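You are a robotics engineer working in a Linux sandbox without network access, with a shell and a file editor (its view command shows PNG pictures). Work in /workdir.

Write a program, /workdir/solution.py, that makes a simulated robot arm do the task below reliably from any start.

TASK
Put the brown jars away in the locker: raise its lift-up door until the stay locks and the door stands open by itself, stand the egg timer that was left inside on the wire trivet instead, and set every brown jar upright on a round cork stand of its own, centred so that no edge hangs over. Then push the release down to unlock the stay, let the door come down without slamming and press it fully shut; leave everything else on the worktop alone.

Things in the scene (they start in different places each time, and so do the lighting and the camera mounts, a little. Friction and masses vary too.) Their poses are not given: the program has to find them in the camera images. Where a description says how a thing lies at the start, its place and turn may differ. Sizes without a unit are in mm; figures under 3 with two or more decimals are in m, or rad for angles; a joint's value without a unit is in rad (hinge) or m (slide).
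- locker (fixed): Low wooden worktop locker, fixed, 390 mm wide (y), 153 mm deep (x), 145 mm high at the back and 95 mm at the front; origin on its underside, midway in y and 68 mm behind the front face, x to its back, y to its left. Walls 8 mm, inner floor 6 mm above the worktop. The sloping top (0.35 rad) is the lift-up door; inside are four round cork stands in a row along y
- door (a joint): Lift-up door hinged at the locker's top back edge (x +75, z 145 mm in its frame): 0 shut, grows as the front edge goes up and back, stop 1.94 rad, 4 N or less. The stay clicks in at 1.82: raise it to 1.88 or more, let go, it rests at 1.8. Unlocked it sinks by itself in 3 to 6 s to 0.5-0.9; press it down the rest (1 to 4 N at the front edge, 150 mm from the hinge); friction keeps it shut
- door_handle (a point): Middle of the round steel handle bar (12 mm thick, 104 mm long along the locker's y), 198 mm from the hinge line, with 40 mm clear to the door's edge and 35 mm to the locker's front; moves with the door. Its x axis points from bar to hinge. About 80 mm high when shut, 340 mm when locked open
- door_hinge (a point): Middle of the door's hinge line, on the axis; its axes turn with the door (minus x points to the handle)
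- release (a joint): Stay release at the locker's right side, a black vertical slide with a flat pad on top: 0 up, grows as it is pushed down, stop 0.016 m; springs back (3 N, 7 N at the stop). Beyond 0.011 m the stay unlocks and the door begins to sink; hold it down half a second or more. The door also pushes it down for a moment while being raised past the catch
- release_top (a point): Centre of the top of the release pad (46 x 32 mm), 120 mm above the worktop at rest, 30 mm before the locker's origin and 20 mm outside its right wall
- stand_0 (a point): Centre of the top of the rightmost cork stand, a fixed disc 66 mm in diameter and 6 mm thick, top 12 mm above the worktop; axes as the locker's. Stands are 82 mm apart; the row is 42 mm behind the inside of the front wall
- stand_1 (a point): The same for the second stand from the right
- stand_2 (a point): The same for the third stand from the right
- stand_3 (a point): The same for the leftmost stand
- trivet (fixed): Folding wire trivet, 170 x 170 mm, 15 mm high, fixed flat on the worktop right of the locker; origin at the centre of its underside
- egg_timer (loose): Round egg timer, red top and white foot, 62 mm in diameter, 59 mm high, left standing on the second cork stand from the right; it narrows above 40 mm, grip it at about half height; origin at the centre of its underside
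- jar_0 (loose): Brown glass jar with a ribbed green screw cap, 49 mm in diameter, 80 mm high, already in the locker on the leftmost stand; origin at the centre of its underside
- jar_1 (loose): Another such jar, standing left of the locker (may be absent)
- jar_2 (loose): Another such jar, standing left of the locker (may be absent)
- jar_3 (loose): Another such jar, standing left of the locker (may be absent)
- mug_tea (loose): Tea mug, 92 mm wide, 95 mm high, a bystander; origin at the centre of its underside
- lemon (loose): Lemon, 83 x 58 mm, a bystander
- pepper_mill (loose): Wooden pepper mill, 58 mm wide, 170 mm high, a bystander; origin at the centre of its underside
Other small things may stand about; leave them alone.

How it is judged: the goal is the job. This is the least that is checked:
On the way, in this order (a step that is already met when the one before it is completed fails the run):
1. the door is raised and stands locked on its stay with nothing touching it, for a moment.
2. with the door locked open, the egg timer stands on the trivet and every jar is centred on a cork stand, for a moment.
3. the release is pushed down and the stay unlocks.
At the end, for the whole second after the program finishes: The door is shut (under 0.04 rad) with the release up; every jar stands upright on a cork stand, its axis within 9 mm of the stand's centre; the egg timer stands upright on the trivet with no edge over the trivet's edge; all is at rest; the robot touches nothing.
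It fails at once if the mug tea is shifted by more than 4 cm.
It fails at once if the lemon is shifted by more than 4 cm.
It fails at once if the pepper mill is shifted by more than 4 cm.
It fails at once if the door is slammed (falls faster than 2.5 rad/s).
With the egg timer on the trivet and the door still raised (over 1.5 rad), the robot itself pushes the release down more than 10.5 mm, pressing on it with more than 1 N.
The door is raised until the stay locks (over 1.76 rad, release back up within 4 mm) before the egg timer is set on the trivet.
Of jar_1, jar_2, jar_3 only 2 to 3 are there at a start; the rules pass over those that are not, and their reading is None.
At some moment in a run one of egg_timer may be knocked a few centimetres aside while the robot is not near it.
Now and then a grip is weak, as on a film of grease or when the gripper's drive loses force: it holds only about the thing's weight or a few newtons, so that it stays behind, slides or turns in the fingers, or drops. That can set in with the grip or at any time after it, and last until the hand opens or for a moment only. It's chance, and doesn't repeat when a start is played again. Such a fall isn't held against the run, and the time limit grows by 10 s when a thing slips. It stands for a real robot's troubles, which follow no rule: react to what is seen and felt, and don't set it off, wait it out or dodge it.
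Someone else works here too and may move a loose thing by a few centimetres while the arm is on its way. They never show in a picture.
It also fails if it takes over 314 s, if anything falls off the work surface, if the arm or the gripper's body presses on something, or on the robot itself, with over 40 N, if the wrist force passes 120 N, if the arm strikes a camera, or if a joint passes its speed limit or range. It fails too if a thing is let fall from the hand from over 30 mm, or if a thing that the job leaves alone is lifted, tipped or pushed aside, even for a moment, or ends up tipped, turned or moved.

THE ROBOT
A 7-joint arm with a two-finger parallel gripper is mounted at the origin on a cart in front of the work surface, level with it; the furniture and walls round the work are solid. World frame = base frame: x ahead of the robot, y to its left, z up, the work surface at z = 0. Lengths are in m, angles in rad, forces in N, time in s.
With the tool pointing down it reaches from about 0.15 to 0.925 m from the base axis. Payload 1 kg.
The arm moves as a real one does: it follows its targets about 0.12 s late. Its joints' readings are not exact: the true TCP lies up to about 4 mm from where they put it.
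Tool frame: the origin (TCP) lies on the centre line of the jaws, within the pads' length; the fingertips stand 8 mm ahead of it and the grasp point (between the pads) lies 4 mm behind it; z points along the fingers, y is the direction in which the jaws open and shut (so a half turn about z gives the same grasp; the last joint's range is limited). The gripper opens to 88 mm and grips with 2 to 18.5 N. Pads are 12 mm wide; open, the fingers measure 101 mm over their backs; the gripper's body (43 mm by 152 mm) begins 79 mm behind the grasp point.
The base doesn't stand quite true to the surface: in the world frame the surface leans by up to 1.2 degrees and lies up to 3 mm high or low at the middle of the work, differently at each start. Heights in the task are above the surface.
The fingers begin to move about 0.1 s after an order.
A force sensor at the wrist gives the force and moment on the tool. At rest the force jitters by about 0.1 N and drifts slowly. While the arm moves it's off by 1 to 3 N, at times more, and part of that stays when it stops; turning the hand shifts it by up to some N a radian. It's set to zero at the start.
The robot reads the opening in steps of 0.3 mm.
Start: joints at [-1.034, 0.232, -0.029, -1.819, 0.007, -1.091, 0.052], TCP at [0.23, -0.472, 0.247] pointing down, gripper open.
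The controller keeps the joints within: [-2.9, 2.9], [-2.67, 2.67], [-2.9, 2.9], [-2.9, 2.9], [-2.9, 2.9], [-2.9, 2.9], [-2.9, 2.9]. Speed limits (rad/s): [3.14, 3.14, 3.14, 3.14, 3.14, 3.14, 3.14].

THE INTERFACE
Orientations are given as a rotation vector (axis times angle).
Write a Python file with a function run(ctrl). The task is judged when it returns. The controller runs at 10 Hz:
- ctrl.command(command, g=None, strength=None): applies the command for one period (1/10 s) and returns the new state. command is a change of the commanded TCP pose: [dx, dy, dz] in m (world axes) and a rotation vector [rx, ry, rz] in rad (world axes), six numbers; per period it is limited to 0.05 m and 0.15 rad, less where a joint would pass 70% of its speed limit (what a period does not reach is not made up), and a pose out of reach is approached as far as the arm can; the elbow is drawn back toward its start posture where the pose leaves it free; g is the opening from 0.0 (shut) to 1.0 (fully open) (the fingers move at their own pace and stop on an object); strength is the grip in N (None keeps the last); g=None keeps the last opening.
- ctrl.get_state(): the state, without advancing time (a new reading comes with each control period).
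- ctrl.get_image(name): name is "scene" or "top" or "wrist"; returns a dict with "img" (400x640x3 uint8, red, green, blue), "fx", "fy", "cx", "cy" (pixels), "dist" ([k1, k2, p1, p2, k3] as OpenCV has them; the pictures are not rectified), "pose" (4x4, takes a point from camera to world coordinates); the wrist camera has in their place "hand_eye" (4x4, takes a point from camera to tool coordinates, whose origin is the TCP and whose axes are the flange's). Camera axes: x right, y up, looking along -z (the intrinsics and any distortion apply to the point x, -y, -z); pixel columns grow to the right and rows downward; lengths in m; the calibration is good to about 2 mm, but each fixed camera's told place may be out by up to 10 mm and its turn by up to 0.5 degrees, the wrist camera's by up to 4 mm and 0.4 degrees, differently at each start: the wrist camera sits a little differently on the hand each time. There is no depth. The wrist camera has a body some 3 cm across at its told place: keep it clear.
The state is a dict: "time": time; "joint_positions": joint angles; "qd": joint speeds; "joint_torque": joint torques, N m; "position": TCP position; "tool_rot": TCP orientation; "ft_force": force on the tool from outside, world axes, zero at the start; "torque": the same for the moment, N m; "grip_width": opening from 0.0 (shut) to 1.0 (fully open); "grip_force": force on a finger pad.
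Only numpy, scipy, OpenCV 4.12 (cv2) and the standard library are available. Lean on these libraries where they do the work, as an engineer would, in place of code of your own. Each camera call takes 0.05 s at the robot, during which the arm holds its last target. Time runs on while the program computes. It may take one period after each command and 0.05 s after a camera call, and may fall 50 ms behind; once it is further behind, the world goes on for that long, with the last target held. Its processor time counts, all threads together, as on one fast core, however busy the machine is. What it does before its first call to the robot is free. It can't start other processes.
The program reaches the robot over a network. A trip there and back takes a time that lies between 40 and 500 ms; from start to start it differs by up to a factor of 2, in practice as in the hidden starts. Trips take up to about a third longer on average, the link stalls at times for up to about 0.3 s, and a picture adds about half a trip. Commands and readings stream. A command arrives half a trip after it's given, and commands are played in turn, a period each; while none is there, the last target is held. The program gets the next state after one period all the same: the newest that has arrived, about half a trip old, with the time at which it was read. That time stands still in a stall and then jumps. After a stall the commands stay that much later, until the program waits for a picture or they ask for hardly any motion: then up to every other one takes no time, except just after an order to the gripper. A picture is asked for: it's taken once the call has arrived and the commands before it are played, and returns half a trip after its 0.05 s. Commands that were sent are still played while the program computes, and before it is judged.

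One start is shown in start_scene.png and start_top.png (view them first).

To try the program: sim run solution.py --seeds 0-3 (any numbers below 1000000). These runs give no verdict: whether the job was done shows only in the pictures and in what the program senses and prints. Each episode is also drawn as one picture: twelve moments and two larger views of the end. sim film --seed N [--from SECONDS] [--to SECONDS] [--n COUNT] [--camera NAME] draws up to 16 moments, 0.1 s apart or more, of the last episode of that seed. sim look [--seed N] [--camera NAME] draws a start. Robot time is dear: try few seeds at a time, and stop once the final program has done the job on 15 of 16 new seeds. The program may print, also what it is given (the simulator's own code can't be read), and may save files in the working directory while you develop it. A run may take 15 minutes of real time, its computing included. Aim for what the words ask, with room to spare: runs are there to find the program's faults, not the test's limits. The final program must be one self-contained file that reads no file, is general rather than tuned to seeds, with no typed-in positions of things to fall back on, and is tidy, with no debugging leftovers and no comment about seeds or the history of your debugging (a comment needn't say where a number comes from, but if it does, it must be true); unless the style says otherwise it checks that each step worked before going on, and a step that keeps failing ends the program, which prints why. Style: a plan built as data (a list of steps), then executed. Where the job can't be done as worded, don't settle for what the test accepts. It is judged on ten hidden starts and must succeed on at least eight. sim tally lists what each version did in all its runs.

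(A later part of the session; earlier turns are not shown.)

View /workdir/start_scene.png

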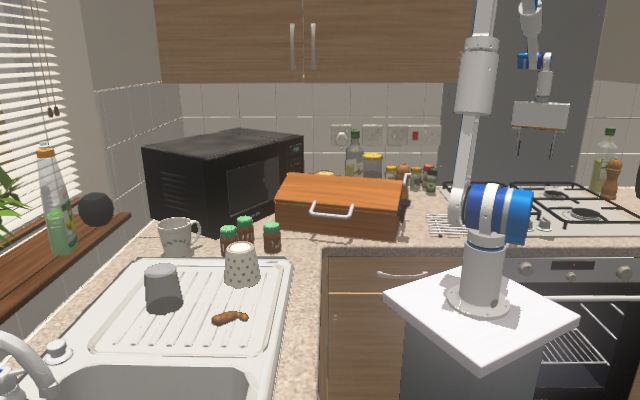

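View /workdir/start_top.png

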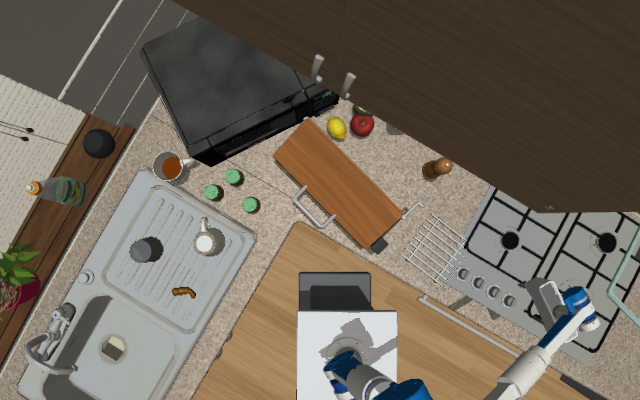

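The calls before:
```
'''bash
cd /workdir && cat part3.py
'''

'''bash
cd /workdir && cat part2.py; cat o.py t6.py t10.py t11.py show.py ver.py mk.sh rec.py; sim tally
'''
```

```text
# ------------------------------------------------------------------------------------- the job

LOCKED, RAISED = 1.80, 1.91             # door angles
TRAVEL_HEIGHT = 0.19
SHUT_VIEW = np.array([-0.06, 0, 0.26, FRONT, 0, 0])     # fingertips against the shut door
DOOR_VIEW = np.array([-0.09, 0, 0.35, FRONT, 0.4, 0])
CORNER = np.array([0, -0.30, 0, 2.55, 0, 0])        # the way round the door's right edge
ENTRY = np.array([-0.03, 0.06, 0, FRONT, 0, 0])     # the way in over the low front wall
YAW_RANGE = (-2.46, 2.78)               # about `Arm.outward`, as the last joint allows
STEEP = 1.02                            # lean of the grasp with which a lying thing is stood up
CENTRED = 0.005                         # a jar this near the middle of a stand is left there
ON_TRIVET = 0.030                       # likewise the egg timer, on the trivet


class Job:
    """What is known of the scene, and the actions and checks that the plan is made of."""

    def __init__(self, ctrl):
        self.arm = Arm(ctrl)
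        top = self.arm.look_down()
        self.arm.frame = rough_locker(top)
        top.in_frame(self.arm.frame)
        self.door, self.door_disturbed = 0.0, False
        self.shut_reading = 0.0         # the angle that the shut door shows from SHUT_VIEW
        self.opening = MAX_OPENING      # of the fingers round the thing being handled
        self.errand = None              # the arguments of `place` while a thing is in the hand
        self.trivet = find_trivet(top, np.array([0, -0.38]), 0.16)      # right of the locker
        self.walls = find_dark_walls(top)
        # The task says where the two things in the shut locker start: the first places to look.
        self.things = [Thing(TIMER, STANDS[1] + UP * TIMER.height / 2, UP),
                       Thing(JAR, STANDS[3] + UP * JAR.height / 2, UP),
                       *find_things(top, JAR, self.ground, self.in_reach)]
        self.jar_count = len(self.known(JAR))
        if not 2 <= self.jar_count <= len(STANDS):
            raise Failure(f"{self.jar_count - 1} jars are seen beside the locker")

    # ---- what is where

    def ground(self, point):
        if in_locker(point):
            on_one = min(apart(point, stand) for stand in STANDS) < STAND_RADIUS
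            across_two = abs(point[0] - STANDS[0, 0]) < 0.018 and abs(point[1]) < STANDS[-1, 1]
            return STANDS[0, 2] if on_one or across_two else FLOOR_HEIGHT
        return TRIVET_HEIGHT if apart(point, self.trivet) < TRIVET_HALF else 0.0

    def in_reach(self, point):
        """Whether a thing of ours can be there; others like it stand behind the locker."""
        return (in_locker(point) or apart(point, self.trivet) < 0.15
                or (-0.45 < point[0] < 0.04 and -0.5 < point[1] < 0.5))

    def known(self, kind):
        return [thing for thing in self.things if thing.kind is kind]

    def observe(self):
        """Bring what is known of the things in the wrist camera's view up to date."""
        view, hand = self.arm.look(), self.arm.position()

        def in_sight(point):
            near = apart(point, hand) < (0.15 if in_locker(point) else 0.22)
            return near and self.in_reach(point)

        seen = [thing for kind in (JAR, TIMER)
                for thing in find_things(view, kind, self.ground, in_sight)]
        things = list(seen)
        for old in self.things:
            same = [i for i, new in enumerate(seen) if new.kind is old.kind
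                    and (old.kind is TIMER or apart(new.centre, old.centre) < 0.04)]
            if not same and not (in_sight(old.centre) and is_gone(view, old)):
                things.append(old)
            for i in same:      # an earlier, straighter view counts while this one agrees with it
                change = np.linalg.norm(seen[i].centre - old.centre)
                if max(2 * old.doubt, change - 0.002) < seen[i].doubt:
                    things[i] = old
        self.things = things
        print('   obs',round(self.arm.state['time'],1),[(t.kind.name[0]+('L%.2f'%heading(t) if is_lying(t) else ''),(t.centre*1000).round(1).tolist()) for t in seen])#D
        return seen

    @staticmethod
    def nearest(thing, among):
        close = [t for t in among if t.kind is thing.kind and apart(t.centre, thing.centre) < 0.08]
        if not close:
            raise Failure(f"the {thing.kind.name} is not where it was")
        return min(close, key=lambda t: apart(t.centre, thing.centre))

    def look_again(self, thing):
        return self.nearest(thing, self.observe())

    def stand_of(self, jar):
        """The index of the stand that the jar is centred on, or None."""
        return next((i for i, stand in enumerate(STANDS)
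                     if apart(jar.centre, stand) < CENTRED + min(jar.doubt, 0.005)
                     and not is_lying(jar)), None)

    def others(self, thing):
        return [t for t in self.things
                if t.kind is not thing.kind or apart(t.centre, thing.centre) > 0.02]

    def obstacles(self, but, near):
        others = [placed(t, solid(t.kind)) for t in self.others(but)]
        points = np.concatenate([locker_points(self.door), self.walls, *others])
        return points[np.linalg.norm(points[:, :2] - near[:2], axis=1) < 0.25]

    def room_at(self, spot, thing):
        """How far the other things are from `spot`."""
        return min([np.linalg.norm((placed(t, solid(t.kind)) - spot)[:, :2], axis=1).min()
                    for t in self.others(thing)], default=1.0)

    # ---- moving about

    def cross(self, goal, speed):
        """Move to `goal` at its height, keeping the turning hand away from the open door."""
        arm, start = self.arm, self.arm.pose()
        if (start[1] < -0.2) != (goal[1] < -0.2):
            arm.glide(at_height(CORNER, goal[2]), speed)
        elif goal[1] > -0.2 and abs(goal[3] - start[3]) > 0.9:
            for pose in (start, goal):
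                arm.glide(np.r_[min(pose[0], -0.08), pose[1:]], speed)
        arm.glide(goal, speed)

    def travel(self, goal, speed=0.3):
        """Go to `goal` above everything that stands on the worktop."""
        arm, start = self.arm, self.arm.pose()
        height = max(TRAVEL_HEIGHT, goal[2], 0.31 if 0.2 < self.door < 1.7 else 0)
        if start[2] < height - 0.035:
            arm.glide(at_height(start, height), speed)
        self.cross(at_height(goal, height), speed)
        if goal[2] < height:
            arm.glide(goal, speed)
        arm.arrive()

    def recover(self):
        """After a failed try: deliver what is still in the hand, or else rise."""
        arm = self.arm
        arm.wait(8)
        arm.target = arm.tool()
        if self.errand and not arm.is_empty():
            self.place(*self.errand)
            return
        dropped = self.errand is not None
        if dropped:
            self.let_go()
        if arm.pose()[2] < TRAVEL_HEIGHT - 0.01:
            arm.move(self.hover(arm.pose()), 0.1)
        if dropped:
            self.observe()

    @staticmethod
    def hover(pose):
        """The pose at travel height from which the hand comes down to `pose`."""
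        return at_height(drawn_back(pose, np.clip(TRAVEL_HEIGHT - pose[2], 0, 0.15)), TRAVEL_HEIGHT)

    # ---- the locker and its door

    def measure_locker(self):
        arm = self.arm
        arm.glide([-0.07, -0.2, 0.26, 0.5, 0, 0], 0.3)
        arm.move(SHUT_VIEW, 0.3)
        arm.camera_shift += fit_camera_shift(arm.look(), arm.tool(), arm.opening())
        above = arm.look()
        arm.frame = fit_locker([above], arm.frame)
        arm.move(self.handle_pose(0, 0.12))
        arm.frame = fit_locker([above, arm.look()], arm.frame)
        self.shut_reading = fit_door_angle(above.in_frame(arm.frame))
        _dbg.update(L=arm.frame,sh=arm.camera_shift);print('   shift',arm.camera_shift,'L',arm.frame[:3,3],Rot.from_matrix(arm.frame[:3,:3]).as_rotvec(),'trivet',self.trivet)#D

    @staticmethod
    def handle_pose(angle, back=0.0):
        """Jaws across the bar, from above and in front, or `back` short of that."""
        return drawn_back(np.r_[handle_at(angle), LEFT, 0, -0.7], back - 0.006)

    def raise_door(self):
        arm = self.arm
        if self.door_disturbed and self.door_is_locked():
            return
        arm.grip(0.044, 15)
        arm.glide(self.handle_pose(self.door, 0.12))
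        arm.move(self.handle_pose(self.door, 0.03))
        self.door_disturbed = True
        try:
            if arm.probe(self.handle_pose(self.door), 8, 0.006):
                raise Failure("the fingers struck the handle")
            arm.grip(0)
            if arm.await_fingers() < 0.008:
                raise Failure("the fingers missed the handle")
            self.swing_door((RAISED, LOCKED + 0.04))
        finally:
            arm.grip(0.044)
            arm.await_fingers()
            arm.glide(drawn_back(arm.pose(), 0.09), 0.15)

    def swing_door(self, goals):
        """Lead the gripped handle round the hinge to each angle in turn. The path gives way to
        forces across it, so that the arm does not fight the hinge."""
        arm, angle, give = self.arm, self.door, np.zeros(3)
        deadline = arm.state["time"] + 30
        for goal in goals:
            while angle != goal:
                force = arm.force()
                if arm.opening() < 0.006:
                    raise Failure("the handle slipped from the fingers")
                if np.linalg.norm(force) > 35 or arm.state["time"] > deadline:
                    raise Failure("the door does not give")
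                radial = (handle_at(angle) - HINGE) / HANDLE_RADIUS
                across = radial * (force @ radial) + [0, force[1], 0]
                give += 1.6e-5 * (across - across.clip(-2, 2))
                rate = (0.025 if 0.1 < angle < 1.7 else 0.012) * (arm.lag() < 0.035)
                angle = np.clip(goal, angle - rate, angle + rate)
                arm.send(self.handle_pose(angle) + np.r_[give, 0, 0, 0])
                _dbg.setdefault('df',[]).append(np.linalg.norm(force))#D
            arm.settle(0.008)
        print('   give',give,max(_dbg['df']),arm.force())#D

    def measure_door(self):
        """The angle at which the door comes to rest."""
        self.arm.grip(MAX_OPENING)
        self.travel(DOOR_VIEW)
        self.door = fit_door_angle(self.arm.look())
        for _ in range(8):
            self.arm.wait(5)
            before, self.door = self.door, fit_door_angle(self.arm.look())
            print('   door',before,self.door)#D
            if abs(self.door - before) < 0.025:
                break
        return self.door

    def door_is_locked(self):
        return self.measure_door() > LOCKED - 0.07

    def push_release(self):
        arm = self.arm
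        touch = np.r_[RELEASE_TOP + [0, -0.003, FINGERTIP + 0.002], RIGHT, 0.3, 0]
        arm.grip(0, 15)
        self.travel(raised(touch, 0.007))
        arm.probe(raised(touch, -0.025), 9, 0.002)
        print('   release',arm.position()-touch[:3],arm.force())#D
        arm.wait(12)
        arm.glide(raised(touch, 0.03), 0.1)

    def door_has_sunk(self):
        return self.measure_door() < 1.1

    def press_door_shut(self):
        def press(angle):
            return np.r_[on_door(angle, 0.13, DOOR_THICKNESS) + UP * (FINGERTIP + 0.002),
                         FRONT, 0, 0]

        arm = self.arm
        arm.grip(0, 15)
        angle = max(self.door, 0) + 0.15
        arm.move(press(angle))
        rest, deadline = arm.force(), arm.state["time"] + 20
        while angle > 0.07 and arm.force()[2] - rest[2] < 15 and arm.state["time"] < deadline:
            if arm.lag() < 0.015:
                angle = max(0.07, angle - 0.025)
            arm.send(press(angle))
        self.door = angle
        if angle > 0.07:
            arm.glide(press(angle + 0.2), 0.1)
            raise Failure("something holds the door up")
        arm.settle(0.006)
        arm.probe(press(-0.07), 8, 0.002)
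        print('   shut',arm.position()-press(0)[:3],arm.force())#D
        arm.wait(3)
        arm.glide(raised(press(0), 0.03), 0.1)

    def door_is_shut(self):
        self.arm.grip(MAX_OPENING)
        self.arm.move(SHUT_VIEW)
        self.door = fit_door_angle(self.arm.look()) - self.shut_reading
        print(f"         door at {self.door:.3f} rad")
        return self.door < 0.03

    # ---- picking and placing

    def choose_grasp(self, thing, steep):
        """The grasp that keeps the hand clearest of everything else: (pose, opening). A lying
        thing is gripped from above, or, if `steep`, from the side of its top."""
        kind, middle = thing.kind, self.arm.outward(thing.centre)
        point = thing.centre + thing.axis * (kind.grip_height - kind.height / 2)
        liked = RIGHT if point[1] < -0.2 else FRONT
        openings = (kind.opening, 2 * kind.radius + 0.010)
        if steep:
            options = [(heading(thing) + np.pi, -STEEP, 0, kind.opening)]
        elif is_lying(thing):
            point, tilts = thing.centre, (0, -0.17, 0.17, -0.34, 0.34)
            across, endwise = heading(thing) + np.array([[0, np.pi], [LEFT, RIGHT]])
            options = [*product(across, tilts, tilts, openings),
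                       *product(endwise, tilts, [0], [MAX_OPENING])]
        else:
            options = product(liked + np.radians(np.arange(0, 360, 15)), (0, 0.12, 0.25, 0.38),
                              [0], openings)
        obstacles, best, grasp = self.obstacles(thing, point), -np.inf, None
        for yaw, lean, roll, opening in options:
            pose = np.r_[point, middle + wrap(yaw - middle), lean, roll]
            cost = (0.002 * abs(pose[3] - liked) + 0.015 * (abs(lean) + abs(roll))
                    + 0.015 * (opening != kind.opening))
            if YAW_RANGE[0] < pose[3] - middle < YAW_RANGE[1] and 0.02 - cost > best:
                room = min(clearance(p, opening, obstacles) for p in
                           (pose, drawn_back(pose, 0.04), drawn_back(pose, 0.09), self.hover(pose)))
                if room > 0.003 and min(room, 0.02) - cost > best:
                    best, grasp = min(room, 0.02) - cost, (pose, opening)
                    _r=room#D
        if grasp is None:
            raise Failure(f"there is no room to grasp the {kind.name}")
        print('   grasp',grasp,_r)#D
        return grasp

    def pick(self, thing, steep=False):
        """Lift the thing; returns it in the tool's frame."""
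        arm, kind, was_lying = self.arm, thing.kind, is_lying(thing)
        grasp, self.opening = self.choose_grasp(thing, steep)
        arm.grip(self.opening, 18)
        self.travel(self.hover(grasp))
        thing = self.look_again(thing)
        for _ in range(3):
            if is_lying(thing) != was_lying:
                raise Failure(f"the {kind.name} does not lie as it seemed to")
            grasp, self.opening = self.choose_grasp(thing, steep)
            arm.grip(self.opening)
            change = self.hover(grasp) - self.hover(arm.pose())
            if np.linalg.norm(change[:3]) > 0.015 or abs(change[3]) > 0.3:
                arm.glide(self.hover(arm.pose()))
                self.cross(self.hover(grasp), 0.25)
            arm.move(drawn_back(grasp, 0.056), 0.15)
            before, thing = thing, self.look_again(thing)
            if apart(before.centre, thing.centre) < 0.006 and before.axis @ thing.axis > 0.99:
                break
        else:
            raise Failure(f"the {kind.name} keeps moving")
        grasp[:2] += (thing.centre - before.centre)[:2]
        if arm.probe(grasp, 6, 0.006):
            raise Failure(f"the fingers struck something beside the {kind.name}")
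        arm.grip(0)
        arm.await_fingers()
        tool = attitude(*grasp[3:]).inv()
        held = Thing(kind, tool.apply(thing.centre - grasp[:3]), tool.apply(thing.axis))
        arm.move(drawn_back(grasp, 0.018), 0.08)
        found = self.check_held(held)
        if found is None or found.centre[2] - held.centre[2] > 0.010:
            if found is not None:
                arm.probe(grasp, 3, 0.002)
            self.let_go()
            raise Failure(f"the {kind.name} stayed behind")
        self.things = self.others(thing)
        return held

    def check_held(self, held):
        """The held thing as it now sits in the hand, or None if the fingers are empty."""
        arm = self.arm
        if arm.is_empty():
            return None
        view = arm.look()
        tool = np.linalg.inv(arm.frame) @ arm.tool()
        found = fit_held(view, held._replace(centre=apply(tool, held.centre),
                                             axis=tool[:3, :3] @ held.axis))
        print('   held',(apply(np.linalg.inv(tool), found.centre)-held.centre)*1000,round(arm.opening(),4),arm.force(),round(arm.state['grip_force'],1))#D
        return held._replace(centre=apply(np.linalg.inv(tool), found.centre))

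    def let_go(self):
        self.errand, self.arm.carrying = None, False
        self.arm.grip(self.opening)
        self.arm.await_fingers()

    def place(self, held, spot, turn):
        """Carry the held thing to `spot` and set it down with the tool turned by `turn`."""
        arm, kind = self.arm, held.kind
        self.errand, arm.carrying = (held, spot, turn), True
        axis = attitude(*turn).apply(held.axis)
        centre = spot + UP * (kind.height / 2 if axis[2] > 0.8 else kind.radius)

        def pose_for(thing):
            return np.r_[centre - attitude(*turn).apply(thing.centre), turn]

        start = self.hover(arm.pose())
        arm.glide(start, 0.2)
        if start[4] < -0.5:
            arm.glide(np.r_[start[:4], 0, 0], 0.2)
        if in_locker(spot) and start[0] < -0.1 and start[1] > 0:
            arm.glide(at_height(ENTRY, TRAVEL_HEIGHT), 0.2)
        self.cross(at_height(pose_for(held), TRAVEL_HEIGHT), 0.2)
        arm.arrive()
        held = self.check_held(held)
        if held is None:
            raise Failure("the thing slipped from the fingers")
        goal = pose_for(held)
        arm.move(raised(goal, 0.008), 0.15)
        hit=arm.probe(raised(goal, -0.010), 3, 0.0018)
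        print('   placed',hit,(arm.position()-goal[:3])*1000,arm.force())#D
        self.let_go()
        arm.move(self.hover(arm.pose()), 0.2)
        self.observe()

    def stand_on(self, thing, spot, yaw):
        """Move the thing to `spot`, upright. A lying thing is first laid out in the open, so that
        the hand can lean far enough over it to turn it a quarter turn."""
        if not is_lying(thing):
            held = self.pick(thing)
            self.place(held, spot, (yaw, *self.arm.pose()[4:]))
            return
        if thing.kind is TIMER:
            bench, towards = self.trivet, RIGHT
        else:
            bench = max((np.array([-0.14, y, 0]) for y in (0.15, 0.11, 0.19)),
                        key=lambda point: min(self.room_at(point, thing), 0.1))
            towards = self.arm.outward(bench) + 2.25
        if apart(thing.centre, bench) > 0.05 or abs(wrap(heading(thing) - towards)) > 0.3:
            held = self.pick(thing)
            turned, lean, roll = self.arm.pose()[3:]
            middle = self.arm.outward(bench)
            turned = middle + np.clip(wrap(turned + towards - heading(thing) - middle), *YAW_RANGE)
            self.place(held, bench, (turned, lean, roll))
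            thing = self.nearest(thing._replace(centre=bench), self.things)
        if is_lying(thing):
            self.place(self.pick(thing, steep=True), spot, (yaw, np.pi / 2 - STEEP, 0))
        else:
            self.stand_on(thing, spot, yaw)

    def search(self, kind, count):
        """Look round until `count` things of the kind are known."""
        for point in ([-0.02, -0.09], [-0.02, 0.09], [-0.14, 0.14], [-0.14, 0.26], [0.03, -0.31]):
            if len(self.known(kind)) >= count:
                return
            self.travel(np.r_[point, 0.22, RIGHT if point[1] < -0.2 else FRONT, 0, 0])
            self.observe()
        if len(self.known(kind)) < count:
            raise Failure(f"one {kind.name} is nowhere to be seen")

    def measure_trivet(self):
        self.arm.grip(MAX_OPENING)
        self.arm.move(np.r_[self.trivet[:2], 0.2, RIGHT, 0, 0], 0.3)
        self.trivet = find_trivet(self.arm.look(), self.trivet, 0.035)

    def move_timer(self):
        self.search(TIMER, 1)
        if not self.timer_is_placed():
            self.stand_on(self.known(TIMER)[0], self.trivet, RIGHT)

    def timer_is_placed(self):
        return any(apart(timer.centre, self.trivet) < ON_TRIVET and not is_lying(timer)
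                   for timer in self.known(TIMER))

    def timer_is_still_placed(self):
        self.arm.grip(MAX_OPENING)
        self.travel(np.r_[self.trivet[:2], TRAVEL_HEIGHT, RIGHT, 0, 0])
        self.things = self.known(JAR)
        self.observe()
        return self.timer_is_placed()

    def loose_jars(self):
        return [jar for jar in self.known(JAR) if self.stand_of(jar) is None]

    def put_jar_away(self, count=len(STANDS)):
        """Unless `count` jars are on stands, move one there: standing ones before lying ones,
        and those astray in the locker first."""
        self.search(JAR, self.jar_count)
        if any(in_locker(jar.centre) for jar in self.loose_jars()):
            self.look_at_stands()
        loose = self.loose_jars()
        if not loose or self.jars_are_away(count):
            return
        for jar in sorted(loose, key=lambda j: (is_lying(j), not in_locker(j.centre), j.centre[1])):
            free = [stand for stand in STANDS if self.room_at(stand, jar) > 0.046]
            if in_locker(jar.centre) and not is_lying(jar):
                free.sort(key=lambda stand: apart(stand, jar.centre))
            if free:
                self.stand_on(jar, free[0], FRONT)
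                return
        raise Failure("no stand is free")

    def jars_are_away(self, count):
        return len({self.stand_of(jar) for jar in self.known(JAR)} - {None}) >= count

    def look_at_stands(self):
        for y in (0.082, -0.082):
            self.travel(np.array([STANDS[0, 0], y, TRAVEL_HEIGHT, FRONT, 0, 0]))
            self.observe()

    def locker_is_stocked(self):
        self.things = [thing for thing in self.things if not in_locker(thing.centre)]
        self.look_at_stands()
        offsets = [min(apart(jar.centre, stand) for stand in STANDS) for jar in self.known(JAR)]
        print("         jars off centre by", *(f"{1000 * offset:.1f}" for offset in offsets), "mm")
        return self.jars_are_away(self.jar_count) and not self.loose_jars()


# ------------------------------------------------------------------------------------ the plan

Step = namedtuple("Step", "name action check", defaults=[lambda: True])
TRIES = 5


def make_plan(job):
    return [
        Step("measure the trivet", job.measure_trivet),
        Step("measure the locker", job.measure_locker),
        Step("raise the door until it locks", job.raise_door, job.door_is_locked),
        Step("stand the egg timer on the trivet", job.move_timer, job.timer_is_placed),
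        *[Step(f"get {n} jars on stands", partial(job.put_jar_away, n),
               partial(job.jars_are_away, n)) for n in range(2, job.jar_count + 1)],
        Step("keep every jar centred", job.put_jar_away, job.locker_is_stocked),
        Step("keep the egg timer on the trivet", job.move_timer, job.timer_is_still_placed),
        Step("unlock the stay", job.push_release, job.door_has_sunk),
        Step("press the door shut", job.press_door_shut, job.door_is_shut),
        Step("leave the egg timer on the trivet", job.move_timer, job.timer_is_still_placed),
    ]


def execute(job, step):
    for attempt in range(TRIES):
        try:
            if attempt:
                job.recover()
            step.action()
            if step.check():
                print(f"{job.arm.state['time']:5.1f} s  done: {step.name}")
                return
            reason = "the check afterwards failed"
        except Failure as failure:
            reason = str(failure)
        print(f"{job.arm.state['time']:5.1f} s  not done: {step.name}: {reason}")
    raise Failure(f"could not {step.name} in {TRIES} tries: {reason}")


def run(ctrl):
    try:
        job = Job(ctrl)
        for step in make_plan(job):
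            execute(job, step)
    except Failure as failure:
        print(f"Stopped: {failure}")
```

```text
# -------------------------------------------------------------------------------------- motion


class Arm:
    """Streams poses, given in `frame`, to the controller and takes the wrist pictures."""

    def __init__(self, ctrl):
        self.ctrl, self.state = ctrl, ctrl.get_state()
        self.frame = np.eye(4)
        self.camera_shift = np.zeros(3)
        self.carrying = False
        self.target = self.tool()       # the commanded pose, in the world

    def tool(self):
        return transform(Rot.from_rotvec(self.state["tool_rot"]), self.state["position"])

    def position(self):
        return apply(np.linalg.inv(self.frame), self.state["position"])

    def force(self):
        return self.state["ft_force"] @ self.frame[:3, :3]

    def opening(self):
        return self.state["grip_width"] * MAX_OPENING

    def is_empty(self):
        """Whether the fingers have closed further than any loose thing would let them."""
        return self.opening() < 0.025

    def lag(self):
        return np.linalg.norm(self.target[:3, 3] - self.state["position"])

    def outward(self, point):
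        """The yaw that puts the last joint in the middle of its range at `point`."""
        x, y, _ = apply(self.frame, point[:3])
        return np.arctan2(y, x) - np.arctan2(self.frame[1, 0], self.frame[0, 0])

    def pose(self):
        """The commanded pose, its yaw on the turn that the last joint is on."""
        T = np.linalg.inv(self.frame) @ self.target
        yaw, lean, roll = (Rot.from_matrix(T[:3, :3]) * DOWN.inv()).as_euler("ZYX")
        middle = self.outward(T[:3, 3])
        return np.r_[T[:3, 3], middle + wrap(yaw - middle), lean, roll]

    def send(self, pose):
        goal = self.frame @ transform(attitude(*pose[3:]), pose[:3])
        turn = Rot.from_matrix(goal[:3, :3] @ self.target[:3, :3].T).as_rotvec()
        self.state = self.ctrl.command(np.r_[goal[:3, 3] - self.target[:3, 3], turn])
        self.target = goal

    def wait(self, periods=1):
        for _ in range(periods):
            self.state = self.ctrl.command(np.zeros(6))

    def grip(self, opening, strength=None):
        """Order an opening; returns at once."""
        self.state = self.ctrl.command(np.zeros(6), min(opening / MAX_OPENING, 1.0), strength)

    def glide(self, pose, speed=0.25, force_limit=25.0):
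        """Stream a straight move that eases in and out; `speed` is its peak."""
        start, load = self.pose(), np.linalg.norm(self.force())
        way = np.asarray(pose, float) - start
        length = np.linalg.norm(way[:3])
        joint_travel = abs(way[3]) + 2.6 * np.abs(way[4:]).sum() + 2.2 * length
        steps = int(np.pi / 2 * max(length / speed, joint_travel / 1.8) / 0.1) + 3
        for u in np.linspace(0, np.pi, steps + 1)[1:]:
            self.send(start + way * (1 - np.cos(u)) / 2)
            if np.linalg.norm(self.force()) > max(force_limit, load + 10):
                self.back_off(start)
                raise Failure("the hand ran into something")
            if self.carrying and self.is_empty():
                self.carrying = False
                raise Failure("the thing slipped from the fingers")

    def back_off(self, pose):
        """Take back the commands that the arm has not followed and go 2 cm towards `pose`."""
        here = np.r_[self.position(), self.pose()[3:]]
        away = pose[:3] - here[:3]
        here[:3] += away * min(1.0, 0.02 / (np.linalg.norm(away) + 1e-9))
        self.glide(here, force_limit=np.inf)
        self.wait(8)

    def settle(self, tolerance=0.003):
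        """Wait until the arm has come to rest; False if that is not at its target."""
        before, calm = self.state, 0
        for _ in range(25):
            self.wait()
            if self.state["time"] > before["time"]:
                moved = np.linalg.norm(self.state["position"] - before["position"])
                turned = Rot.from_matrix(self.target[:3, :3].T @ self.tool()[:3, :3]).magnitude()
                there = self.lag() < tolerance and turned < 4 * tolerance
                calm = calm + 1 if there and moved < 0.0005 else 0
                before = self.state
            if calm == 2:
                return True
        return False

    def move(self, pose, speed=0.25):
        self.glide(pose, speed)
        self.arrive()

    def arrive(self):
        """Come to rest at the target, making up for commands that the controller cut short."""
        pose = self.pose()
        for _ in range(3):
            if self.settle():
                return
            self.target = self.tool()
            self.glide(pose, 0.1)
        raise Failure("the arm does not reach its pose")

    def probe(self, pose, force, lead):
        """From rest, creep towards `pose` until pushed back with `force`; True if that happens.
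        The command never leads the last reading by more than `lead`, which bounds the force
        however late the readings are."""
        start, origin, rest = self.pose(), self.position(), self.force()
        way = np.asarray(pose, float) - start
        length = np.linalg.norm(way[:3])
        sent, deadline = 0.0, self.state["time"] + 3 + 1.2 * length / lead
        while self.state["time"] < deadline:
            done = np.dot(self.position() - origin, way[:3]) / length
            if np.dot(rest - self.force(), way[:3]) / length > force:
                self.send(start + way * min(sent, done + 0.0003) / length)
                return True
            if done > length - 0.001:
                return False
            sent = min(length, sent + lead / 3, max(sent, done + lead))
            self.send(start + way * sent / length)
        return True

    def await_fingers(self):
        """Wait until the fingers have moved and stopped; returns the opening."""
        first, before, calm = self.opening(), self.state, 0
        for _ in range(25):
            self.wait()
            if self.state["time"] > before["time"]:
                still = abs(self.state["grip_width"] - before["grip_width"]) < 0.008
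                calm = calm + 1 if still and abs(self.opening() - first) > 0.003 else 0
                before = self.state
            if calm == 2:
                break
        return self.opening()

    def look(self):
        shot = self.ctrl.get_image("wrist")
        self.wait()
        tool = self.tool()
        view = View(shot, tool @ transform(Rot.identity(), self.camera_shift) @ shot["hand_eye"])
        view.in_frame(tool)
        inner = self.opening() / 2
        for side, finger in zip((1, -1), finger_shapes(self.opening(), 0.04)):
            root = box((-0.012, 0.012), (side * inner, side * (inner + 0.012)), (-0.045, -0.08))
            carriage = box((-0.016, 0.016), (side * inner, side * (inner + 0.06)), (-0.068, -0.09))
            view.hidden |= view.silhouette(np.r_[finger, root], 4) | view.silhouette(carriage, 4)
        view.hidden |= view.silhouette(box((-0.022, 0.022), (-0.09, 0.09), (-0.087, -0.11)), 4)
        return view.in_frame(self.frame)

    def look_down(self):
        shot = self.ctrl.get_image("top")
        return View(shot, shot["pose"])

import pickle,sys,os
exec(open('part1.py').read());exec(open('part2.py').read())
np.set_printoptions(precision=4,suppress=True,linewidth=160)
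def load(tag): return pickle.load(open(f'd/r_{tag}.pkl','rb'))
class Fake:
    def __init__(s,p):s.p=p
    def get_state(s):return s.p[2]
    def command(s,*a):return s.p[2]
    def get_image(s,n):return s.p[1]
def view(p,L,sh):
    a=Arm(Fake(p));a.frame=L;a.camera_shift=sh;return a.look()
from o import *
import time
exec(open('part3.py').read())
for tag in sys.argv[1:]:
    log,pics,dbg=load(tag);j=Job(Fake(pics[0]));j.arm.frame=dbg['L'];j.arm.camera_shift=dbg['sh'];j.door=1.82
    for i,p in enumerate(pics[5:],5):
        if p[2]['grip_width']<.8:continue
        j.arm.ctrl=Fake(p);t=time.time();print(i,end='');s=j.observe();t=time.time()-t
        if t>.3:print('slow',t)
        if i==7:
            t=time.time();j.choose_grasp(j.known(TIMER)[0],False);print(time.time()-t)
from o import *
exec(open('part3.py').read())
for tag in('439388','510625','653339'):
  log,pics,dbg=load(tag);j=Job(Fake(pics[0]));print(j.jar_count);j.arm.frame=dbg['L'];j.arm.camera_shift=dbg['sh']
  for i,p in enumerate(pics):
    w=p[2]['grip_width']*.088
    if .04<w<.062 and i>6:
        j.arm.ctrl=Fake(p);j.arm.state=p[2];k=JAR if w<.05 else TIMER
        print(i,end='');j.check_held(Thing(k,np.array([0,0,k.grip_height-k.height/2]),-UP))
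from o import *
out=[]
for tag,i in(('504963',8),('504963',9),('219161',7),('219161',8),('219161',9)):
    log,pics,dbg=load(tag);v=view(pics[i],dbg['L'],dbg['sh']);r=np.s_[130:270,100:520]
    m=np.dstack([v.coloured('brown')*255,v.coloured('green')*255,v.coloured('red')*255]).astype('u1')
    out.append(cv2.resize(np.hstack([v.img[r][...,::-1],m[r]]),None,fx=2.25,fy=2.25))
    if i==9:print(tag,[(tuple(v.img[y,312].tolist()),int(v.hue[y,312]),int(v.sat[y,312])) for y in range(160,240,6)])
    if i==7:print([tuple(v.img[y,365].tolist()) for y in range(160,240,6)])
cv2.imwrite('m.png',np.vstack(out))
import glob
D=pickle.load(open(glob.glob('d/s0*')[0],'rb'))
for f in sorted(glob.glob('tops/*')):
    c=dict(D['top']);c['img']=cv2.imread(f)[...,::-1].copy();v=View(c,c['pose']);F=rough_locker(v);v.in_frame(F)
    g=v.silhouette(box((-.22,-.12),(.08,.25),[0]));w=v.silhouette(box((-.15,.15),(.25,.5),[0]))
    print(f[5:-4],'door',np.median(v.val[v.silhouette(door_shape(0))]),'gran',np.median(v.val[g]),'dark',np.percentile(v.val[w],[2,10,25,50]),len(find_dark_walls(v))//11)
import sys,pickle,cv2,numpy as np
log,pics,dbg=pickle.load(open(f'd/r_{sys.argv[1]}.pkl','rb'))
ids=eval(sys.argv[2]) if len(sys.argv)>2 else range(len(pics))
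cols=int(sys.argv[3]) if len(sys.argv)>3 else 3
im=[]
for i in ids:
    if i>=len(pics):break
    a=pics[i][1]['img'][...,::-1].copy();cv2.putText(a,f"{i} t={pics[i][2]['time'] if pics[i][2] else -1:.1f}",(5,395),0,.7,(255,0,0),2);im.append(a)
while len(im)%cols:im.append(im[0]*0)
m=np.vstack([np.hstack(im[i:i+cols]) for i in range(0,len(im),cols)])
if m.shape[1]>1920:m=cv2.resize(m,None,fx=1920/m.shape[1],fy=1920/m.shape[1],interpolation=cv2.INTER_AREA)
cv2.imwrite('m.png',m)
import sys,subprocess,cv2,numpy as np,re
rows=[]
for a in sys.argv[1:]:
    seed,t,e=a.split(':');r=[]
    for tt,cam in((float(t)-1.9,'wrist'),(float(t)-.1,'wrist'),(float(e)-.1,'wrist'),(float(e),'scene')):
        o=subprocess.run(f'sim film --seed {seed} --from {tt:.1f} --to {tt+.1:.1f} --n 1 --camera {cam}',shell=True,capture_output=True,text=True).stdout
        im=cv2.imread(re.search(r'/workdir\S+',o).group());r.append(im)
    if not rows:print(r[0].shape)
    rows.append(np.hstack([cv2.resize(i,(480,int(480*i.shape[0]/i.shape[1])),interpolation=cv2.INTER_CUBIC) for i in r]))
cv2.imwrite('m.png',np.vstack(rows))
cat part1.py part2.py part3.py rec.py > dev.py
cat part1.py part2.py part3.py | grep -v '#D$' | sed 's/hit=//' > solution.py

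_dbg={}
import pickle as _pk, time as _tm
np.set_printoptions(precision=4,suppress=True,linewidth=170)
class _Rec:
    def __init__(s,c): s.c=c;s.log=[];s.pics=[];s.last=None;s.notes=[]
    def command(s,d,g=None,strength=None):
        st=s.c.command(d,g,strength);s.log.append((np.array(d),g,st))
        for p in s.pics[-2:]:
            if p[2] is None:p[2]=st
        return st
    def get_state(s): return s.c.get_state()
    def get_image(s,n):
        im=s.c.get_image(n);s.pics.append([n,im,None]);return im
_run=run
def run(ctrl):
    r=_Rec(ctrl)
    try: _run(r)
    finally:
        tag='%06d'%(int(abs(r.pics[0][1]['pose'][0,3]*1e7))%1000000)
        print('tag',tag)
        _pk.dump((r.log,r.pics,globals().get('_dbg')),open(f'/workdir/d/r_{tag}.pkl','wb'))
versions 1-5: 5 runs
version 6, dev.py: 1 runs, on seeds 4; peak wrist force 27 N, highest fall 0 mm, largest shift of a thing to be left alone 0 mm
version 7, dev.py: 4 runs, on seeds 5-8; peak wrist force 21 N, highest fall 1 mm, largest shift of a thing to be left alone 1 mm
version 8, dev.py: 1 runs, on seeds 5; peak wrist force 10 N, highest fall 43 mm, largest shift of a thing to be left alone 1 mm
version 9, dev.py: 1 runs, on seeds 5; peak wrist force 10 N, highest fall 43 mm, largest shift of a thing to be left alone 1 mm
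version 10, dev.py: 1 runs, on seeds 5; peak wrist force 10 N, highest fall 48 mm, largest shift of a thing to be left alone 1 mm
version 11, dev.py: 1 runs, on seeds 9; peak wrist force 11 N, highest fall 102 mm, largest shift of a thing to be left alone 1 mm
version 12, dev.py: 1 runs, on seeds 9; peak wrist force 18 N, highest fall 40 mm, largest shift of a thing to be left alone 1 mm
version 13, solution.py: 4 runs, on seeds 100-103; peak wrist force 22 N, highest fall 0 mm, largest shift of a thing to be left alone 1 mm
version 14, solution.py: 4 runs, on seeds 200-203; peak wrist force 21 N, highest fall 0 mm, largest shift of a thing to be left alone 1 mm
version 15, dev.py: 1 runs, on seeds 200; peak wrist force 0 N, highest fall 0 mm, largest shift of a thing to be left alone 1 mm
version 16, solution.py as it stands: 4 runs, on seeds 300-303; peak wrist force 36 N, highest fall 0 mm, largest shift of a thing to be left alone 1 mm
version 17, dev.py: 2 runs, on seeds 301-302; peak wrist force 11 N, highest fall 0 mm, largest shift of a thing to be left alone 1 mm
```

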